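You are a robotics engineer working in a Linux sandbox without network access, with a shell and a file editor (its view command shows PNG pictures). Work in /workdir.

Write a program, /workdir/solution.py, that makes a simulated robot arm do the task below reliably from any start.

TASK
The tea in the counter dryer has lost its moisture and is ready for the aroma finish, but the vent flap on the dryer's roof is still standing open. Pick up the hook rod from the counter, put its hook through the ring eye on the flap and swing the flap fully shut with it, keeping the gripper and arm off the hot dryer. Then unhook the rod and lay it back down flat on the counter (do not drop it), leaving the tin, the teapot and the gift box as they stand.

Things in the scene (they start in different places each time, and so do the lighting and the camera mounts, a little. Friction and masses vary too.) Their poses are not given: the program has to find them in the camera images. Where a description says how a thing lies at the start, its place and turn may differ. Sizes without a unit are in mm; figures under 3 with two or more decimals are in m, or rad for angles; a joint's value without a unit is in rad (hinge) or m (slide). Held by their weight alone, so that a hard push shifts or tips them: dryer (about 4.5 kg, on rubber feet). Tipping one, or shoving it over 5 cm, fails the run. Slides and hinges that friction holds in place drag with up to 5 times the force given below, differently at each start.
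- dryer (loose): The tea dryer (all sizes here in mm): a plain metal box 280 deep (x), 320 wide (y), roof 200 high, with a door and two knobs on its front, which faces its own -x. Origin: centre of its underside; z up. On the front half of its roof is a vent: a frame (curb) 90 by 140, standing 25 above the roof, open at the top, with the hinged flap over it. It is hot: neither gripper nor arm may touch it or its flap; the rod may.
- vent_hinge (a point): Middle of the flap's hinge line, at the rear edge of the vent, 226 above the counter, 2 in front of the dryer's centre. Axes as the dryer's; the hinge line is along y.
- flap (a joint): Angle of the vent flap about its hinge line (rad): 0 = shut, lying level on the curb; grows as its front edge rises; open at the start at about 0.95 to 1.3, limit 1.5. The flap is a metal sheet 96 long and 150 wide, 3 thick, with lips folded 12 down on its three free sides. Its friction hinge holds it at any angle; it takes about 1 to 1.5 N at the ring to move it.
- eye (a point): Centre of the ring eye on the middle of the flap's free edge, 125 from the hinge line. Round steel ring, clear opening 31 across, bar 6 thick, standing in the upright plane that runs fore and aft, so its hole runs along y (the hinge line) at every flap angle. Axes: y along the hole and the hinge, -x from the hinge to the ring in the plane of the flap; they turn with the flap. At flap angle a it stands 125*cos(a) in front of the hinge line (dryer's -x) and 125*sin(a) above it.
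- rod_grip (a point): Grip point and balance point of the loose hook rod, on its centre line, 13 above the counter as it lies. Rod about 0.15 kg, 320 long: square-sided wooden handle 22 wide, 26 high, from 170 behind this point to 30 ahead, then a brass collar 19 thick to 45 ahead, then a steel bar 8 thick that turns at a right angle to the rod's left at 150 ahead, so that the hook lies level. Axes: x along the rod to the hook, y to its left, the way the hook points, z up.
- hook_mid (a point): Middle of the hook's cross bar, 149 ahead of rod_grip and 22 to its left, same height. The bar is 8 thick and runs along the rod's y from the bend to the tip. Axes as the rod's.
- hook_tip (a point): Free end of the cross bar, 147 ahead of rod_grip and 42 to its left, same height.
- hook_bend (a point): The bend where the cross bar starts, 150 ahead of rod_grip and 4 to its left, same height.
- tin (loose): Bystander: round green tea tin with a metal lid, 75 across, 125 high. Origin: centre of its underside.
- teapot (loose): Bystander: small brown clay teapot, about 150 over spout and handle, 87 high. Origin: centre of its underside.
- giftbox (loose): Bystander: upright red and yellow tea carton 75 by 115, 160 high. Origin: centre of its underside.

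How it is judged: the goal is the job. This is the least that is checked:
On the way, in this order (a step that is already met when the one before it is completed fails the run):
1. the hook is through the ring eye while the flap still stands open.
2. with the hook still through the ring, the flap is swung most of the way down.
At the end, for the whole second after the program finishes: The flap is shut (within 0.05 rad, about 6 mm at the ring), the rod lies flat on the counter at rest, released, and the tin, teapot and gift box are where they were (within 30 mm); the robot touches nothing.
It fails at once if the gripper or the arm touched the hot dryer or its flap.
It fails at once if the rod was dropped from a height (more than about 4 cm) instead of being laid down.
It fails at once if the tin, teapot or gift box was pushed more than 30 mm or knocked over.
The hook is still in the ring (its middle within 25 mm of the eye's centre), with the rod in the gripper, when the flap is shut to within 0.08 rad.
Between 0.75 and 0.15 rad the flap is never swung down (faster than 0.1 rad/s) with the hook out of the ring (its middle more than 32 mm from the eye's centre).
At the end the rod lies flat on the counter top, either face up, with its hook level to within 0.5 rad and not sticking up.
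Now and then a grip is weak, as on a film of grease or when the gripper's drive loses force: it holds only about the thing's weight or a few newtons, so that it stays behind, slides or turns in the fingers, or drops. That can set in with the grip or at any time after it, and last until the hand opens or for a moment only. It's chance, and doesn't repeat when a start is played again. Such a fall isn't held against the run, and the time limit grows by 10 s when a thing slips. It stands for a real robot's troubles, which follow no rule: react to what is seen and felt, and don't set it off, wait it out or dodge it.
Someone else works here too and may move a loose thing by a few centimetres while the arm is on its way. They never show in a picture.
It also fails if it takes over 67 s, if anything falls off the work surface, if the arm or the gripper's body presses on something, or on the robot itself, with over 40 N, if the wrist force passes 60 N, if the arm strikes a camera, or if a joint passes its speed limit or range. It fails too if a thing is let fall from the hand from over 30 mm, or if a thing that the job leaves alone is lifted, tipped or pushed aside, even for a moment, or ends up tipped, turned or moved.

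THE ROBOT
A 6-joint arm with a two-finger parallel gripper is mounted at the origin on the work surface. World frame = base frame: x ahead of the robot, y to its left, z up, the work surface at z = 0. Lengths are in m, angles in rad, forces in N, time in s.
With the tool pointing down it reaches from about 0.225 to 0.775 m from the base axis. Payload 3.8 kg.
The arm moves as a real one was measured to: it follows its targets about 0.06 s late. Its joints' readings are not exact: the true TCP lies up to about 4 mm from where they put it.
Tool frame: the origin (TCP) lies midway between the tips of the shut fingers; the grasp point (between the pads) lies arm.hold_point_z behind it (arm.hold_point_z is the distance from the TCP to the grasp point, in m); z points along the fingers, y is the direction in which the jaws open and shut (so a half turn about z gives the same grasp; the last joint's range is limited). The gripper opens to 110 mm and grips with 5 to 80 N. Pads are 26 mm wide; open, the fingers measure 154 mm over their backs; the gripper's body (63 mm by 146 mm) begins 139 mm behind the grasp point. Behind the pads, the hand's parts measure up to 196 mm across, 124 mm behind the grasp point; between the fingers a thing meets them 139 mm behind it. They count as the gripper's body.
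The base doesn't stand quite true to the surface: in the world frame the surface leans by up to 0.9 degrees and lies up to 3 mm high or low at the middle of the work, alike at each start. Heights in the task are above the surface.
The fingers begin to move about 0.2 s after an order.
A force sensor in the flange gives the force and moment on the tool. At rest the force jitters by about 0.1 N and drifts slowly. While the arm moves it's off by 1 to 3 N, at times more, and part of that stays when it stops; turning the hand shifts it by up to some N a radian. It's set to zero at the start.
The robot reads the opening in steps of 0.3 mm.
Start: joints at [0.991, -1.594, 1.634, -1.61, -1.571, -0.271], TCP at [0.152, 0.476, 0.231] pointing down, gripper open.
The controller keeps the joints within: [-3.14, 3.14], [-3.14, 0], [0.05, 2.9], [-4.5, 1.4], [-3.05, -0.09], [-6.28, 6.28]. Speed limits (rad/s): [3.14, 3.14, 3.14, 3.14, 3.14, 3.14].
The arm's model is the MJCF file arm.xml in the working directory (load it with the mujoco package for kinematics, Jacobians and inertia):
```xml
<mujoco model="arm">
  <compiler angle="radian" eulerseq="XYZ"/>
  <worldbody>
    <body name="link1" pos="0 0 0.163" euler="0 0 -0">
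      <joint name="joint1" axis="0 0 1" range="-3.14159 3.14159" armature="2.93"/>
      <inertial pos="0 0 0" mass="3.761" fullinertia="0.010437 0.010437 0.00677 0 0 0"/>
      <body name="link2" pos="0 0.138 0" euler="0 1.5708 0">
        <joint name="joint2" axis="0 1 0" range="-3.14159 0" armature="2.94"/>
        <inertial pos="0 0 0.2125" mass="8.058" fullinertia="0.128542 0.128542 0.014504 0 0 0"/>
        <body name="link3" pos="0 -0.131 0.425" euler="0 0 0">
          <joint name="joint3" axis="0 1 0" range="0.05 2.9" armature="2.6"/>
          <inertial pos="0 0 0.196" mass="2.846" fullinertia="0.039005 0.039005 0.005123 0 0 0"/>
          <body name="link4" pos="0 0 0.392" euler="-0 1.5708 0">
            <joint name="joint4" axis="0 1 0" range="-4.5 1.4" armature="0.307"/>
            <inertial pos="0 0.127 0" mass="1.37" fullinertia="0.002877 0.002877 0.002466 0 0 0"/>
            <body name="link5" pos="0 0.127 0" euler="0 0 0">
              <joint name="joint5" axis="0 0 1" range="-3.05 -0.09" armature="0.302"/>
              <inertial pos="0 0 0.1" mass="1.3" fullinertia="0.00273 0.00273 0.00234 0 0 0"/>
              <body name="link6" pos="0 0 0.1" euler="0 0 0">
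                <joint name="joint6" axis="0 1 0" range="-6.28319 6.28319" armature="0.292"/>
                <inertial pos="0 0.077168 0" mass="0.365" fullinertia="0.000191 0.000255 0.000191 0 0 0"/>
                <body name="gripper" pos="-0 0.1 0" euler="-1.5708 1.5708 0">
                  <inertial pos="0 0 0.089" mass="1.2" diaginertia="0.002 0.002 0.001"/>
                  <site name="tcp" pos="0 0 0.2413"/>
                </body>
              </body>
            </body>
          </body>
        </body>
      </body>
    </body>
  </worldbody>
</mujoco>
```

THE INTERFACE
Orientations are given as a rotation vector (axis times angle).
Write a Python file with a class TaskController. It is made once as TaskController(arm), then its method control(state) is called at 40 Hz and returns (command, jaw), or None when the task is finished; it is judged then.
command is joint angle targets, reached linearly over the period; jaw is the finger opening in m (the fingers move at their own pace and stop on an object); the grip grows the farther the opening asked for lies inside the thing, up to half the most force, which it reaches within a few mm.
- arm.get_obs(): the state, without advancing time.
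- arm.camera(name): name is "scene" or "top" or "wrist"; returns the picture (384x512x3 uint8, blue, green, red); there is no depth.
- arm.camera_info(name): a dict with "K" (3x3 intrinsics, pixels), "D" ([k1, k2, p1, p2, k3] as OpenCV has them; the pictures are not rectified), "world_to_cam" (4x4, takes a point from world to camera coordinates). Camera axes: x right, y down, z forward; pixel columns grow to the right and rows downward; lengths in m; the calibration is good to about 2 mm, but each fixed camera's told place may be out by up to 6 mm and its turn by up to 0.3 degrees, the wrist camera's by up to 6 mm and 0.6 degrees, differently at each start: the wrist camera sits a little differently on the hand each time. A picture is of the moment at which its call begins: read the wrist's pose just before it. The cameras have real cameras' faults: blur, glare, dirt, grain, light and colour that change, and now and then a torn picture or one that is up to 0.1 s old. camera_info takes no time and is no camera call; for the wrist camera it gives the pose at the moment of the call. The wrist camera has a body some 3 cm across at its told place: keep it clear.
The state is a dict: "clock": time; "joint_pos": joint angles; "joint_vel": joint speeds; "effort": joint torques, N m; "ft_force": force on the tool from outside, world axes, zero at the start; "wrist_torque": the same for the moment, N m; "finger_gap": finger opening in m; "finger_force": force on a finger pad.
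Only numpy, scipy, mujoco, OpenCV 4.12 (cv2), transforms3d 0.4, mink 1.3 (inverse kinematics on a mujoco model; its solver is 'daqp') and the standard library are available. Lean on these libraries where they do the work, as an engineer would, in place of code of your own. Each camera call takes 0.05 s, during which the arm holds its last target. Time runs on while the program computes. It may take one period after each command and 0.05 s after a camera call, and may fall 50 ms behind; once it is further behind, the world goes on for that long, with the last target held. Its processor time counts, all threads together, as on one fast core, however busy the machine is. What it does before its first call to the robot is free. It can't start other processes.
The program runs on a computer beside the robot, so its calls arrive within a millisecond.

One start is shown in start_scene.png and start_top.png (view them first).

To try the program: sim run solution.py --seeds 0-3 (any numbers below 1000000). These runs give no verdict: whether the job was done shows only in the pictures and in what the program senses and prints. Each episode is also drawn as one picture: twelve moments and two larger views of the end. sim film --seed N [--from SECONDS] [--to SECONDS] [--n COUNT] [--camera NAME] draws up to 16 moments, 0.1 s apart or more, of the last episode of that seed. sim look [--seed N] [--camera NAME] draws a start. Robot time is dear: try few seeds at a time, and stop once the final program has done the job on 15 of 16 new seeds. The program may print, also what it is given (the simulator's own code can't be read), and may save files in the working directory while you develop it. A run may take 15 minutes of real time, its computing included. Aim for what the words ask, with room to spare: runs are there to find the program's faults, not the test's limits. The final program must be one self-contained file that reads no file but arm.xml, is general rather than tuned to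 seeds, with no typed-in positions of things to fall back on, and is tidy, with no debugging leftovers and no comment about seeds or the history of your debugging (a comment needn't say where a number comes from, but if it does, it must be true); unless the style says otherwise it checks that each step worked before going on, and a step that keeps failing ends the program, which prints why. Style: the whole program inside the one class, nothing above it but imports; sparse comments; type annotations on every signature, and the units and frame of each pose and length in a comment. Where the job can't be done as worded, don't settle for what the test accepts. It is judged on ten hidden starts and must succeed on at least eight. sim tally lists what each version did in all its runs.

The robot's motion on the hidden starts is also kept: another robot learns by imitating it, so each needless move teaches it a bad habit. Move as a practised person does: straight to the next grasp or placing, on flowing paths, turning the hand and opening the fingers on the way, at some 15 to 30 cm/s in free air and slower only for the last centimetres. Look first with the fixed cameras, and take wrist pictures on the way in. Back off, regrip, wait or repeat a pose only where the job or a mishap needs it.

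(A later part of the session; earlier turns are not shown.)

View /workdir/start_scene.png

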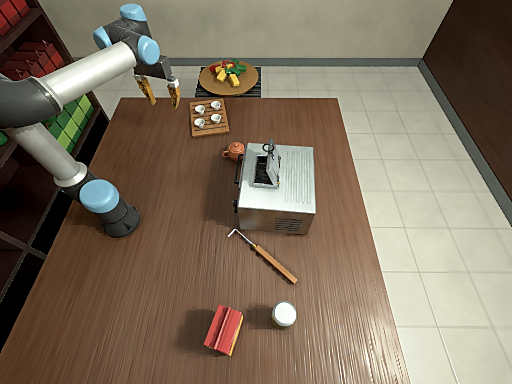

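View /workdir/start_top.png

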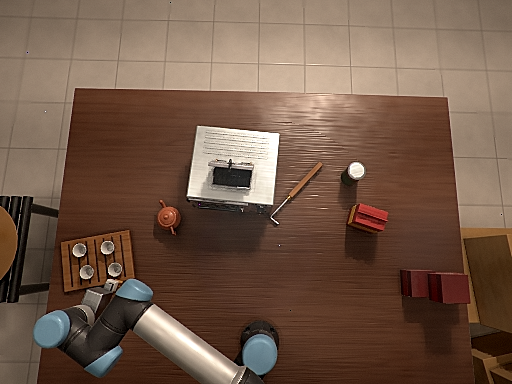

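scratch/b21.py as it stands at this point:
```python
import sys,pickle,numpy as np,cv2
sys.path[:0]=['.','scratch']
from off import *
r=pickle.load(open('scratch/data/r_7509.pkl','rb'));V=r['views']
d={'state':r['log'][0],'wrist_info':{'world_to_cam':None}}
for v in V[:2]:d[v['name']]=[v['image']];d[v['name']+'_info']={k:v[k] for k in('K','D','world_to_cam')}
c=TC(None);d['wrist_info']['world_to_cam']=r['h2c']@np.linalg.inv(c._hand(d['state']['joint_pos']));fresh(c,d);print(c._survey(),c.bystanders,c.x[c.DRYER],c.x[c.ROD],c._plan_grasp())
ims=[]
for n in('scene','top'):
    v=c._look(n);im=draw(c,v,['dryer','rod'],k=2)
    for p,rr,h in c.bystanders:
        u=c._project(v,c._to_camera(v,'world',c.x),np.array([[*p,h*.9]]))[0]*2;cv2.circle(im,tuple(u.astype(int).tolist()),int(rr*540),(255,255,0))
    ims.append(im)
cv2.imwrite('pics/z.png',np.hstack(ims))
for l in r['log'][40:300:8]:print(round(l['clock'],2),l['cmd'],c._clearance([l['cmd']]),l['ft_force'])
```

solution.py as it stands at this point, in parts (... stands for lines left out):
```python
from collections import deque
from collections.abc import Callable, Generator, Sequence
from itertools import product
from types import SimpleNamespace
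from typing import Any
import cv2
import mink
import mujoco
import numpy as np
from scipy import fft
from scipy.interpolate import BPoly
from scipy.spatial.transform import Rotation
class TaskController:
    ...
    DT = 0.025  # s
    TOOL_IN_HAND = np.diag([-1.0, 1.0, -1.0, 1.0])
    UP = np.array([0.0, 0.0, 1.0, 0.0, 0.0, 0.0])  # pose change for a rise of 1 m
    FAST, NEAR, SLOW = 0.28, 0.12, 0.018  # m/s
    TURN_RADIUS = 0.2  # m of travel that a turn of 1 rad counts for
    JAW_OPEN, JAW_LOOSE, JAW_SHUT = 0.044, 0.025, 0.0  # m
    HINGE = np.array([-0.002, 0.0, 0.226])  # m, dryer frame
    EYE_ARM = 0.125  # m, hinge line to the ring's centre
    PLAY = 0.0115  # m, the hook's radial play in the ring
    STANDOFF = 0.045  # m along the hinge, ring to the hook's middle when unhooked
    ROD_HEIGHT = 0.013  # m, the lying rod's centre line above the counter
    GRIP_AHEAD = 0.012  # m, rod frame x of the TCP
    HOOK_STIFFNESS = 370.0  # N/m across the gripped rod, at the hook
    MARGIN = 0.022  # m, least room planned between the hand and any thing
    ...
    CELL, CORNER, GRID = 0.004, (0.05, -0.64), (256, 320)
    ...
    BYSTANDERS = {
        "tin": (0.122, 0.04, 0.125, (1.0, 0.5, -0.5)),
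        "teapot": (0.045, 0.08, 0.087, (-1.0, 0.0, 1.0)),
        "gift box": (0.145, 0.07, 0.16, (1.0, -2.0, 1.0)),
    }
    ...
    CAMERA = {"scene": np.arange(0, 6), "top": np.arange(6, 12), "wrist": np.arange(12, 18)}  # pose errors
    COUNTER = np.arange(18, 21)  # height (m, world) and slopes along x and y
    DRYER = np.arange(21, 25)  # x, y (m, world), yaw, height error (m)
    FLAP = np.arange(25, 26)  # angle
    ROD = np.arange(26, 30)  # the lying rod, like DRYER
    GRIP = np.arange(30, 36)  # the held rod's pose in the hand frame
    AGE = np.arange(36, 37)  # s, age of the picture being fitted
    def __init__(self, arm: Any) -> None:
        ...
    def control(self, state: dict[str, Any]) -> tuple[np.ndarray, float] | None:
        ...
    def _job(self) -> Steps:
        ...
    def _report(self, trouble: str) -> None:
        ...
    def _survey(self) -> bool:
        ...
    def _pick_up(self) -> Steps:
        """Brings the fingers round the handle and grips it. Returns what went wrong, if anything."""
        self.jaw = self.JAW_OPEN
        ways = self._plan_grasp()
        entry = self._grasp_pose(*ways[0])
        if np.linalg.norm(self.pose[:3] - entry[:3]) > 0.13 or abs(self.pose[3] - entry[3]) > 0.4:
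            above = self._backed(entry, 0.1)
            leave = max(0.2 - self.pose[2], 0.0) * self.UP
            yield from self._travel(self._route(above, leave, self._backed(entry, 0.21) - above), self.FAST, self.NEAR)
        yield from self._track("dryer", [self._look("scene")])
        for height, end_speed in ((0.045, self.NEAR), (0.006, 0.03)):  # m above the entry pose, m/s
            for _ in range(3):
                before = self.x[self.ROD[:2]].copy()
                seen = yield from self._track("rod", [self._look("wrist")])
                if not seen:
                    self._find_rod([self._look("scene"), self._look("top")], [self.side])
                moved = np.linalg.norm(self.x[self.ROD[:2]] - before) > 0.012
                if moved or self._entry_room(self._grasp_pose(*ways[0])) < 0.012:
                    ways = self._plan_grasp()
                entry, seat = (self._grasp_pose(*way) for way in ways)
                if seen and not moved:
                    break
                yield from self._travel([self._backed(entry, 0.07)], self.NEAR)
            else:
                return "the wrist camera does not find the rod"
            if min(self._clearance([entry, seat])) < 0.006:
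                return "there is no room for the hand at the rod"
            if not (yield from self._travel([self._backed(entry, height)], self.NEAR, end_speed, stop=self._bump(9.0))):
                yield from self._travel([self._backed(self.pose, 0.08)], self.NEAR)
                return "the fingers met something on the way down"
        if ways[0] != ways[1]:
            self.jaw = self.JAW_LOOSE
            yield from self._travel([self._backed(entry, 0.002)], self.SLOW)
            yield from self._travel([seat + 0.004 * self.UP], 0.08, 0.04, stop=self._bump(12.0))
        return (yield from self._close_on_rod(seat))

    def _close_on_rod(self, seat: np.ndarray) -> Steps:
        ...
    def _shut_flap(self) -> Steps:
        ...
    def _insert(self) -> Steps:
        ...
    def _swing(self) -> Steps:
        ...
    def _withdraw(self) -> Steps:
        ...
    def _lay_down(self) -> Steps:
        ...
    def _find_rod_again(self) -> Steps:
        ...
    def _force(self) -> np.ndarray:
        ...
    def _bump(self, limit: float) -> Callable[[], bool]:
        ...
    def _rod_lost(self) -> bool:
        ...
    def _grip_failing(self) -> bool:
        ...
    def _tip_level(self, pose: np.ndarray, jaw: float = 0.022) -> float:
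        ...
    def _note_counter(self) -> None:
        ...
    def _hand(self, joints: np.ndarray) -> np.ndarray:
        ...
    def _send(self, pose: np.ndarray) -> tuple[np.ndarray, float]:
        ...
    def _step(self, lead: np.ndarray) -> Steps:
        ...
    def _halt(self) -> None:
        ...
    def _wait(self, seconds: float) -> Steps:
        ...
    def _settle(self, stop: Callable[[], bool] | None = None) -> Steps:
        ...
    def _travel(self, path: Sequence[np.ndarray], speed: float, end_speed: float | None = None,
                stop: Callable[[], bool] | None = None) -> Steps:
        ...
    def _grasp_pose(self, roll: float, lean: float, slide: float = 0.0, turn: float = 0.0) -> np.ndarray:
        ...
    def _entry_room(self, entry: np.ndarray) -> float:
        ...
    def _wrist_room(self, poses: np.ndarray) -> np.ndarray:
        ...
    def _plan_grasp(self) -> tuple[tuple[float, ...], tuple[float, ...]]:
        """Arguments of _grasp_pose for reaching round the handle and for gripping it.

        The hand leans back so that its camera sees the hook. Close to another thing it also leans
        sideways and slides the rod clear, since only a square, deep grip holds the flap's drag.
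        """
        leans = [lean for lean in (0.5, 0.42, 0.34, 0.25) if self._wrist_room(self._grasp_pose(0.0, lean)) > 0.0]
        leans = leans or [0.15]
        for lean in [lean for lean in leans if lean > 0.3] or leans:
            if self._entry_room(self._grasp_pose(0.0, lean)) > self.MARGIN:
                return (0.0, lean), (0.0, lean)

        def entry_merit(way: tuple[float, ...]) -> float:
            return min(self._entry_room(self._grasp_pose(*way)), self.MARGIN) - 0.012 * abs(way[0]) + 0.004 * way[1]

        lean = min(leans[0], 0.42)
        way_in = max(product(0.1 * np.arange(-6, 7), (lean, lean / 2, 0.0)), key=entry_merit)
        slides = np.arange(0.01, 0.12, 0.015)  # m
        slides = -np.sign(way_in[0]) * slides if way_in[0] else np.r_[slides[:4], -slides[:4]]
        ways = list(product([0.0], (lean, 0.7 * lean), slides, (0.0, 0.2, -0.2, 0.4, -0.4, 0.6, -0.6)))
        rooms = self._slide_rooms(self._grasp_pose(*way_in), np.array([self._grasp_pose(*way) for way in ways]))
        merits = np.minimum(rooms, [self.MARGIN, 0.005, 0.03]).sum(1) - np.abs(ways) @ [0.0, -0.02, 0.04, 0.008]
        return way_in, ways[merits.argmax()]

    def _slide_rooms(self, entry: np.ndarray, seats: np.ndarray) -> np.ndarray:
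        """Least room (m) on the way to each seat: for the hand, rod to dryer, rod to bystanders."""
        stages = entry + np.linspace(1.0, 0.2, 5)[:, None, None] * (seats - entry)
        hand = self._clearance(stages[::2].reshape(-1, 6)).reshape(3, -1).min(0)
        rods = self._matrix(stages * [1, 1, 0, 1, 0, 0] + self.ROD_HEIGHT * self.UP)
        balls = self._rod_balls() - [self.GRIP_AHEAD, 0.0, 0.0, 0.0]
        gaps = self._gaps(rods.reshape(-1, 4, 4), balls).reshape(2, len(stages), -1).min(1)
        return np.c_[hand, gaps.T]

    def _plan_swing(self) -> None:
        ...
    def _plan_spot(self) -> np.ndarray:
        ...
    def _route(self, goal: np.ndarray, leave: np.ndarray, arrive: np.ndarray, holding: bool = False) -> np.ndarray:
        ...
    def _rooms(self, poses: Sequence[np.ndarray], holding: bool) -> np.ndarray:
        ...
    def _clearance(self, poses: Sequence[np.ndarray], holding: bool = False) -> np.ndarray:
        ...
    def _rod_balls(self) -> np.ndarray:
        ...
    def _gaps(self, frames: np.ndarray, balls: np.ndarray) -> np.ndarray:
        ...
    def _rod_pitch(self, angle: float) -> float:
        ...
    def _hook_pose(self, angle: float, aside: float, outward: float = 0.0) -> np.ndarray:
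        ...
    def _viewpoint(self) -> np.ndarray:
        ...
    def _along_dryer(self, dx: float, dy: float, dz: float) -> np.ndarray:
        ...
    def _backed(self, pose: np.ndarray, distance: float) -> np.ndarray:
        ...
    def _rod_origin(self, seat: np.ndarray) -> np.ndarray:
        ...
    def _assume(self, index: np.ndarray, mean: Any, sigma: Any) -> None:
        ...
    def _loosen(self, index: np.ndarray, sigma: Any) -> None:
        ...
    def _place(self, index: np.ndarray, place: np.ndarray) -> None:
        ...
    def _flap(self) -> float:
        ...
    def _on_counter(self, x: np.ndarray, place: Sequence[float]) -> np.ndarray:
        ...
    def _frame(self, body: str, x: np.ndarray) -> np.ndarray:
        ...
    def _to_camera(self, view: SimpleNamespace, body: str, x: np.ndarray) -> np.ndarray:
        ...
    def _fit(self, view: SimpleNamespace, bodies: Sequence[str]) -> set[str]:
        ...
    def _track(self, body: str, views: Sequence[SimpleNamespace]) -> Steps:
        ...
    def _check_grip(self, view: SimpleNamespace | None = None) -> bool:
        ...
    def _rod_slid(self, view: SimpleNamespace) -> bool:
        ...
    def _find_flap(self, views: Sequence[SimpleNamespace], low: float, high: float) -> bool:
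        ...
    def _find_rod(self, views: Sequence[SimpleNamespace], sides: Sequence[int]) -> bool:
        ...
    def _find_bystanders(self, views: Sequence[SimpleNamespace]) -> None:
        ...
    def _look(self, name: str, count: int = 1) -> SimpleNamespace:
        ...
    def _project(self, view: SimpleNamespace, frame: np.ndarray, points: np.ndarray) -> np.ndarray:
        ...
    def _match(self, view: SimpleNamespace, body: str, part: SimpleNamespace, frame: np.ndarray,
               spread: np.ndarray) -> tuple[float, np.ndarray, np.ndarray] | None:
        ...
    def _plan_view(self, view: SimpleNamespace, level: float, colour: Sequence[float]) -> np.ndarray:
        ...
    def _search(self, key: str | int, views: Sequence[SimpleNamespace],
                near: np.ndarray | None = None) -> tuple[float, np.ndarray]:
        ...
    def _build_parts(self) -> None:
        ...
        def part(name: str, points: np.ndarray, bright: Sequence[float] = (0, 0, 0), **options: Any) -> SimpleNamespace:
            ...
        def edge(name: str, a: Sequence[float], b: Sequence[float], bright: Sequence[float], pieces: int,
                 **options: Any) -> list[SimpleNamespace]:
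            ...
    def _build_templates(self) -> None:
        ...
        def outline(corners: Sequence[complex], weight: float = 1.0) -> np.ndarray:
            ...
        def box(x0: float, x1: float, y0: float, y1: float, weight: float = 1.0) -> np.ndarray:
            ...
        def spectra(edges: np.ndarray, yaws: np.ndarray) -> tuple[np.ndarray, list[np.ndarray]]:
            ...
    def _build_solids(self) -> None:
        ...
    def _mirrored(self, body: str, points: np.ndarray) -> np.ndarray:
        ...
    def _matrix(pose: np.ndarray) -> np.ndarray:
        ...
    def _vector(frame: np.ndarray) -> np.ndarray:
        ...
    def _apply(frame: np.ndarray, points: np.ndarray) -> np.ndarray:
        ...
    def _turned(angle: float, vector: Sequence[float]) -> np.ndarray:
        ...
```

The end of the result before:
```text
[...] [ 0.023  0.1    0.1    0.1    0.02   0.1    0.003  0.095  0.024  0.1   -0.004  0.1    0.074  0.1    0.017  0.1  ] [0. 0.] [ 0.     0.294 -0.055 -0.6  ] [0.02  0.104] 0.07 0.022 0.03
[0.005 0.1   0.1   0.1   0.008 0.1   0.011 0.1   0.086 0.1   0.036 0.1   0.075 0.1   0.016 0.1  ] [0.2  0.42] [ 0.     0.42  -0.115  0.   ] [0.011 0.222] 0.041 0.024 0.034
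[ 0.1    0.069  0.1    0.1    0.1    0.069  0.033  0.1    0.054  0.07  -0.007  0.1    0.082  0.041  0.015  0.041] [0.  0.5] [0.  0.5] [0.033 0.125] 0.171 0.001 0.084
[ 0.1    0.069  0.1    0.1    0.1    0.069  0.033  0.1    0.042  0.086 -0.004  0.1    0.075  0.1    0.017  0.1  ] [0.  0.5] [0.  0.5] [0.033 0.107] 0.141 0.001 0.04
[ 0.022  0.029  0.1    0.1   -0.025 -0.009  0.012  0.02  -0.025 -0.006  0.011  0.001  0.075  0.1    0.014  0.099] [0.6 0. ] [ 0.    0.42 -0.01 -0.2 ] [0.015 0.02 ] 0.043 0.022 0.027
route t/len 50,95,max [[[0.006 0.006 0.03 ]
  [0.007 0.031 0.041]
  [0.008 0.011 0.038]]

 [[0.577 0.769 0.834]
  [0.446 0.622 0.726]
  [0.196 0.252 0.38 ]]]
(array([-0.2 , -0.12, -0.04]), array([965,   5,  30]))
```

```bash
cd /workdir && python - <<'E'
s=open('solution.py').read()
def rep(a,b):
    global s
    assert s.count(a)==1,a
    s=s.replace(a,b)
rep("self._clearance(stages[::2].reshape(-1, 6)).reshape(3, -1).min(0)","self._clearance(stages.reshape(-1, 6)).reshape(len(stages), -1).min(0)")
rep("np.minimum(rooms, [self.MARGIN, 0.005, 0.03]).sum(1) - np.abs(ways) @ [0.0, -0.02, 0.04, 0.008]","np.minimum(rooms, [self.MARGIN, 0.005, 0.03]) @ [2.0, 1.0, 1.0]\n        merits -= np.abs(ways) @ [0.0, -0.02, 0.04, 0.008]")
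open('solution.py','w').write(s)
E
OMP_NUM_THREADS=1 python scratch/syn.py 1000; OMP_NUM_THREADS=1 python scratch/b21.py | head -1
```

```text
cols hand-dryer hand-by rod-dryer rod-by; slides 0.336 tmax 0.029 wrist 0.001
approach min [0.005 0.014 9.    9.   ] 2% [0.02  0.026 9.    9.   ]
slide min [ 0.008  0.015 -0.001 -0.047] 2% [0.019 0.024 0.01  0.019]
lift min [ 0.018  0.019 -0.007 -0.039] 2% [0.024 0.03  0.009 0.023]
lay min [0.07  0.026 0.013 0.015] 2% [0.071 0.041 0.014 0.039]
10 tight of 1000
[ 0.023  0.1    0.1    0.1    0.023  0.1    0.025  0.1    0.031  0.1   -0.004  0.08   0.075  0.067  0.015  0.075] [0.  0.5] [0.  0.5] [0.025 0.219] 0.063 0.001 0.046
[ 0.023  0.033  0.1    0.1    0.015  0.015  0.003  0.017  0.019  0.02  -0.007  0.01   0.074  0.072  0.017  0.073] [-0.4   0.21] [0.    0.294 0.085 0.6  ] [0.012 0.017] 0.073 0.027 0.027
[ 0.1    0.1    0.1    0.1    0.1    0.1    0.034  0.1    0.042  0.1   -0.003  0.1    0.072  0.073  0.017  0.074] [0.  0.5] [0.  0.5] [0.034 0.154] 0.142 0.001 0.049
[0.007 0.068 0.1   0.1   0.008 0.025 0.011 0.037 0.076 0.026 0.033 0.035 0.075 0.1   0.015 0.1  ] [0.2  0.42] [ 0.    0.42 -0.1   0.  ] [0.011 0.081] 0.042 0.027 0.02
[ 0.023  0.1    0.1    0.1    0.02   0.1    0.003  0.095  0.024  0.1   -0.004  0.1    0.074  0.1    0.017  0.1  ] [0. 0.] [ 0.     0.294 -0.055 -0.6  ] [0.02  0.104] 0.07 0.026 0.03
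[0.005 0.1   0.1   0.1   0.008 0.1   0.011 0.1   0.086 0.1   0.036 0.1   0.075 0.1   0.016 0.1  ] [0.2  0.42] [ 0.     0.42  -0.115  0.   ] [0.011 0.222] 0.041 0.027 0.034
[ 0.1    0.069  0.1    0.1    0.1    0.069  0.033  0.1    0.054  0.07  -0.007  0.1    0.082  0.041  0.015  0.041] [0.  0.5] [0.  0.5] [0.033 0.125] 0.171 0.001 0.084
[ 0.022  0.1    0.1    0.1    0.022  0.1   -0.001  0.047  0.025  0.1    0.003  0.083  0.07   0.09   0.017  0.088] [0. 0.] [0.    0.294 0.055 0.6  ] [0.011 0.048] 0.08 0.028 0.027
[ 0.1    0.069  0.1    0.1    0.1    0.069  0.033  0.1    0.042  0.086 -0.004  0.1    0.075  0.1    0.017  0.1  ] [0.  0.5] [0.  0.5] [0.033 0.107] 0.141 0.001 0.04
[ 0.022  0.029  0.1    0.1    0.022  0.02   0.015 -0.047  0.03   0.024  0.039 -0.039  0.074  0.1    0.016  0.1  ] [0.6 0. ] [ 0.     0.294 -0.085  0.   ] [0.015 0.02 ] 0.043 0.027 0.016
route t/len 50,95,max [[[0.006 0.006 0.032]
  [0.007 0.031 0.039]
  [0.008 0.01  0.036]]

 [[0.577 0.769 0.834]
  [0.446 0.622 0.726]
  [0.196 0.252 0.38 ]]]
(array([-0.2 , -0.12, -0.04]), array([965,   5,  30]))
True [(array([ 0.598, -0.432]), 0.04, 0.125), (array([ 0.446, -0.384]), 0.08, 0.087), (array([0.554, 0.444]), 0.07, 0.16)] [ 0.751  0.088 -0.24  -0.   ] [ 0.557  0.199 -1.935  0.   ] ((np.float64(0.5), 0.42), (0.0, 0.294, np.float64(-0.115), -0.6))
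```

```bash
cd /workdir && python - <<'E'
s=open('solution.py').read()
def rep(a,b):
    global s
    assert s.count(a)==1,a
    s=s.replace(a,b)
rep("@ [2.0, 1.0, 1.0]","@ [2.0, 1.0, 2.0]")
rep('''            if min(self._clearance([entry, seat])) < 0.006:
                return "there is no room for the hand at the rod"
''','''            if min(self._clearance([entry, seat])) < 0.006:
                return "there is no room for the hand at the rod"
            if ways[0] != ways[1] and self._slide_rooms(entry, seat[None])[0, 2] < -0.005:
                return "there is no room to slide the rod clear"
''')
open('solution.py','w').write(s)
E
OMP_NUM_THREADS=1 python scratch/syn.py 1000 | head -6; mkdir -p data; python scratch/mk.py; sim run dbg.py --seeds 21; sim run dbg.py --seeds 14; sim tally | tail -2; cat scratch/stats.py
```

```text
cols hand-dryer hand-by rod-dryer rod-by; slides 0.336 tmax 0.03 wrist 0.001
approach min [0.005 0.014 9.    9.   ] 2% [0.02  0.026 9.    9.   ]
slide min [-0.014 -0.014 -0.001  0.012] 2% [0.019 0.024 0.009 0.019]
lift min [-0.014 -0.007 -0.007  0.004] 2% [0.024 0.03  0.009 0.023]
lay min [0.07  0.026 0.013 0.015] 2% [0.071 0.041 0.014 0.039]
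10 tight of 1000
seed 21: ran (20.61 s, 0.16 s of it while the program computed)
  peaks (forces smoothed over 0.04 s; joint_speed as a share of its limit): {'wrist_N': 12.62, 'joint_speed': 0.56}
  printed:
    Done: the flap is shut and the rod lies on the counter.
    data/r_7509.pkl flap0 1.18 end -0.003 
seed 21 drawn, picture: /workdir/pics/film_64_21.png
1 run
seed 14: ran (19.3 s, 0.15 s of it while the program computed)
  peaks (forces smoothed over 0.04 s; joint_speed as a share of its limit): {'wrist_N': 14.03, 'joint_speed': 0.5}
  printed:
    Done: the flap is shut and the rod lies on the counter.
    data/r_7834.pkl flap0 1.23 end -0.003 
seed 14 drawn, picture: /workdir/pics/film_65_14.png
1 run
version 11, dbg.py: 2 runs, on seeds 14,21; peak wrist force 14 N, highest fall 0 mm, largest shift of a thing to be left alone 0 mm
The program as it stands hasn't run.
import sys,pickle,cv2,numpy as np
from types import SimpleNamespace as NS
from off import *
c=TC(None);ims=[]
for f in sys.argv[1:]:
    r=pickle.load(open(f,'rb'));L=r['log'];c.hand_to_camera=r['h2c']
    F=np.array([l['ft_force'] for l in L]);P=np.array([c._hand(l['joint_pos'])[:3,3] for l in L]);tag=[l['tag'] for l in L]
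    sw=[i for i,t in enumerate(tag) if t.endswith('_swing/_swing')];ins=[i for i,t in enumerate(tag) if '_insert' in t][-36:];wd=[i for i,t in enumerate(tag) if '_withdraw' in t]
    if not sw: print(f,'no swing');continue
    F0=F[sw[0]-4:sw[0]+1].mean(0);d=np.linalg.norm(F[sw]-F0,axis=1);k=sw[np.argmax((d[:-1]>1.8)&(d[1:]>1.8))]
    sm=lambda I:np.linalg.norm((F[I][1:]+F[I][:-1])/2-np.median(F[I],0),axis=1).max()
    print(f,'play %.1f'%(1e3*np.linalg.norm(P[k]-P[sw[0]])),'drag %.1f end %.1f'%(np.median(d[12:22]),d[-1]),'ins %.1f wd %.1f'%(sm(ins),sm(wd)),'pitch',[round(q['x'][35],2) for q in r['fits'] if 'held' in q['bodies']],'rodfin',(r['fits'][-1]['x']-r['fits'][-1]['x0'])[26:29].round(3),'pics',len(r['views']))
    q=[q for q in r['fits'] if 'flap' in q['bodies'] and r['views'][q['view']]['name']=='wrist']
    a=[p for p in q if '_insert' in p['tag']][-1];row=[]
    for p in (a,q[-1]):
        row.append(draw(c,NS(**r['views'][p['view']]),['dryer','flap','held'],p['x'],k=3)[:330,450:900])
    ims.append(np.hstack(row))
ims+=[ims[0]*0]*(-len(ims)%2)
cv2.imwrite('pics/z2.png',np.vstack([np.hstack(ims[j:j+2]) for j in range(0,len(ims),2)]))
```

View /workdir/pics/film_64_21.png

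```bash
cd /workdir && cat scratch/paths.py; cat scratch/ends.py
```

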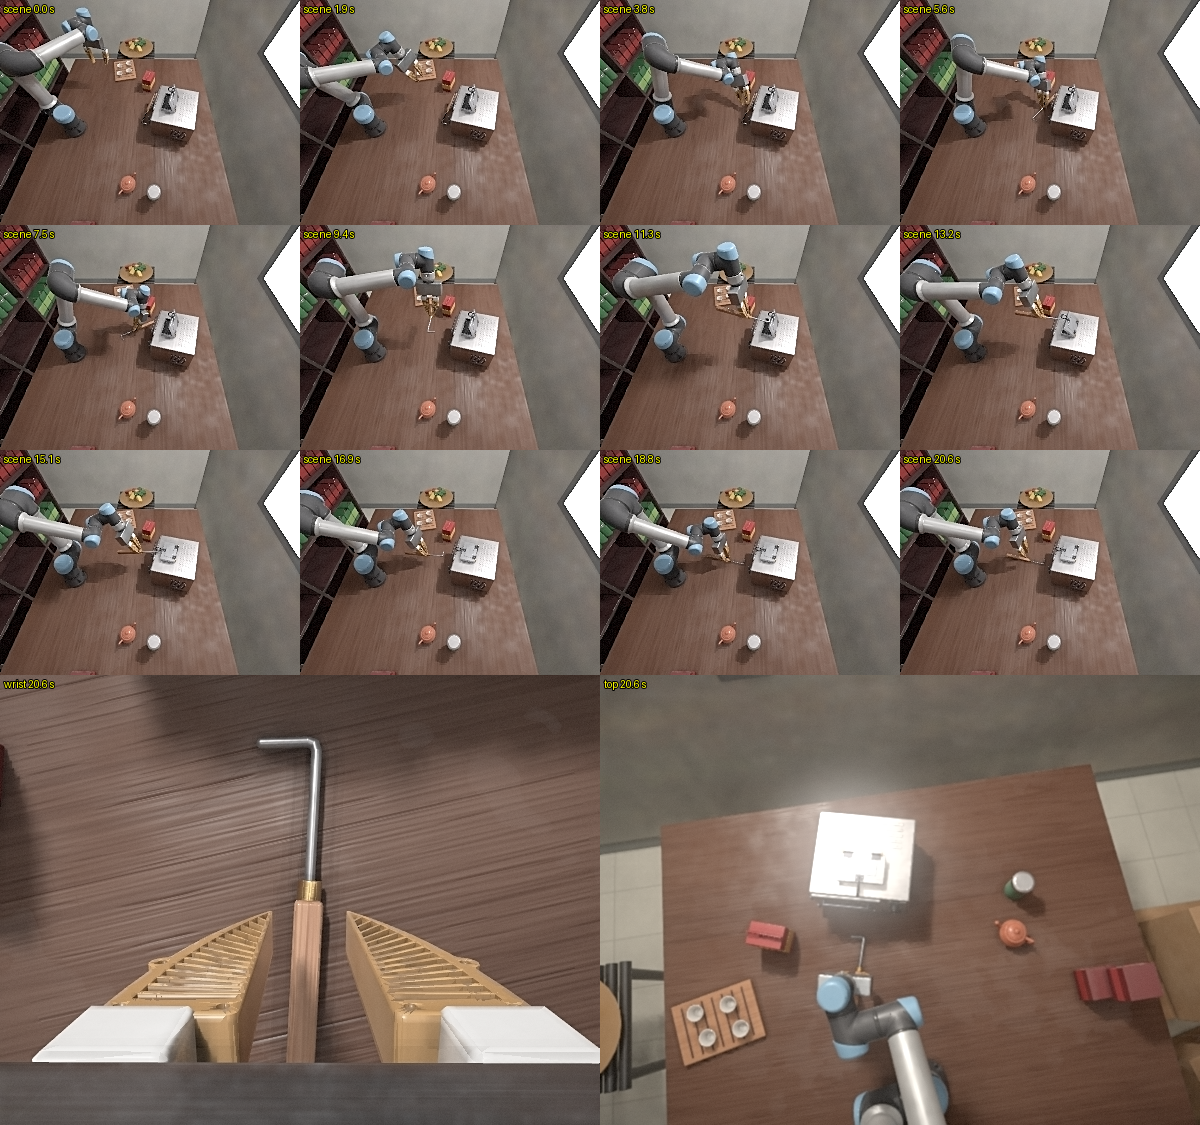

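```text
import sys,pickle,cv2,numpy as np,mujoco
from off import *
c=TC(None);m=c.model;d=mujoco.MjData(m)
def pts(b,a,e,r,n=8):
    R=d.xmat[b].reshape(3,3);return np.c_[np.linspace(a,e,n)@R.T+d.xpos[b],np.full(n,r)]
def dist(A,B):return (np.linalg.norm(A[:,None,:3]-B[:,:3],axis=2)-A[:,None,3]-B[:,3]).min()
ims=[]
for f in sys.argv[1:]:
    r=pickle.load(open(f,'rb'));L=r['log'];x=r['fits'][-1]['x'];best=(9,);brod=(9,);cl=(9,)
    fi=0;ft=[q['t'] for q in r['fits']]
    for l in L[::2]:
        d.qpos[:]=l['joint_pos'];mujoco.mj_kinematics(m,d);H=c._hand(l['joint_pos'])
        low=np.vstack([np.c_[np.linspace((0,0,0),(0,0,.17),5),np.full(5,.07)],pts(2,(0,-.1,0),(0,.02,0),.06,4),pts(2,(0,0,0),(0,0,.42),.052,12)])
        fore=pts(3,(0,0,0),(0,0,.36),.042,12)
        wr=np.vstack([pts(4,(0,-.03,0),(0,.12,0),.045),pts(5,(0,0,-.05),(0,0,.1),.045),pts(6,(0,-.05,0),(0,.1,0),.045)])
        hb=np.c_[c._apply(H,c.hand_balls[:-2,:3]),c.hand_balls[:-2,3]]
        best=min(best,(dist(wr,low),'wrist',l['clock']),(dist(hb,np.vstack([low,fore])),'hand',l['clock']))
        c.x=r['fits'][min(np.searchsorted(ft,l['clock']+1e-6),len(ft)-1)]['x'].copy()
        if '_swing' in l['tag']:c.x[25]=0
        c.bystanders=[];cl=min(cl,(c._clearance([c._vector(H)])[0],l['clock']))
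        if l['finger_force']>20:
            rb=np.c_[c._apply(H@c._matrix(x[30:36]),c.rod_balls[:,:3]),c.rod_balls[:,3]];brod=min(brod,(dist(rb,np.vstack([low,fore])),l['clock']))
    V=np.abs([l['joint_vel'] for l in L]);i,j=np.unravel_index(V.argmax(),V.shape)
    F=np.array([l['ft_force'] for l in L if l['tag'].endswith('_swing/_swing')] or [[0,0,0]]);n=len(F)
    print(f,'self %.3f %s %.1f'%best,'rod-arm %.3f %.1f'%brod,'dryer %.3f %.1f'%cl,'vmax j%d %.2f at %.1f'%(j+1,V.max(),L[i]['clock']),'q3max %.2f'%max(l['joint_pos'][2] for l in L),'drag %.1f'%np.linalg.norm(np.median(F[n//6:n//3+1],0)-F[0]))
    P=np.array([l['cmd'] for l in L]);im=np.full((900,500,3),255,np.uint8);D=c._frame('dryer',x)
    box=c._apply(D,np.array([[-.14,-.16,0],[.14,-.16,0],[.14,.16,0],[-.14,.16,0]]))
    f1=lambda p:np.c_[p[:,0]*600-50,350-p[:,1]*600].astype(np.int32);f2=lambda p:np.c_[p[:,0]*600-50,880-p[:,2]*600].astype(np.int32)
    cv2.polylines(im,[f1(box)],True,0);cv2.polylines(im,[f2(c._apply(D,np.array([[-.14,0,0],[-.14,0,.2],[.14,0,.2]])))],False,0)
    for g in(f1,f2):
        for k,u in enumerate(g(P)):cv2.circle(im,tuple(u.tolist()),1,(255-255*k//len(P),0,255*k//len(P)),-1)
    ims.append(im)
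ims+=[ims[0]*0]*(-len(ims)%4)
cv2.imwrite('pics/z.png',np.vstack([np.hstack(ims[j:j+4]) for j in range(0,len(ims),4)]))
import cv2,glob,numpy as np,sys
for n,rg in(('z',range(100,108)),('z2',range(108,116))):
    ims=[]
    for s in rg:
        im=cv2.imread(sorted(glob.glob(f'pics/film_*_{s}.png'))[-1])
        a=cv2.resize(im[30:210,60:260],(400,360),interpolation=cv2.INTER_CUBIC);b=cv2.resize(im[480:660,960:1160],(400,360),interpolation=cv2.INTER_CUBIC)
        t=np.hstack([a,b,im[740:1100,720:1080]]);cv2.putText(t,str(s),(5,25),0,.8,(0,255,255),2);ims.append(t)
    cv2.imwrite(f'pics/{n}.png',np.vstack([np.hstack(ims[j:j+2]) for j in range(0,8,2)]))
```

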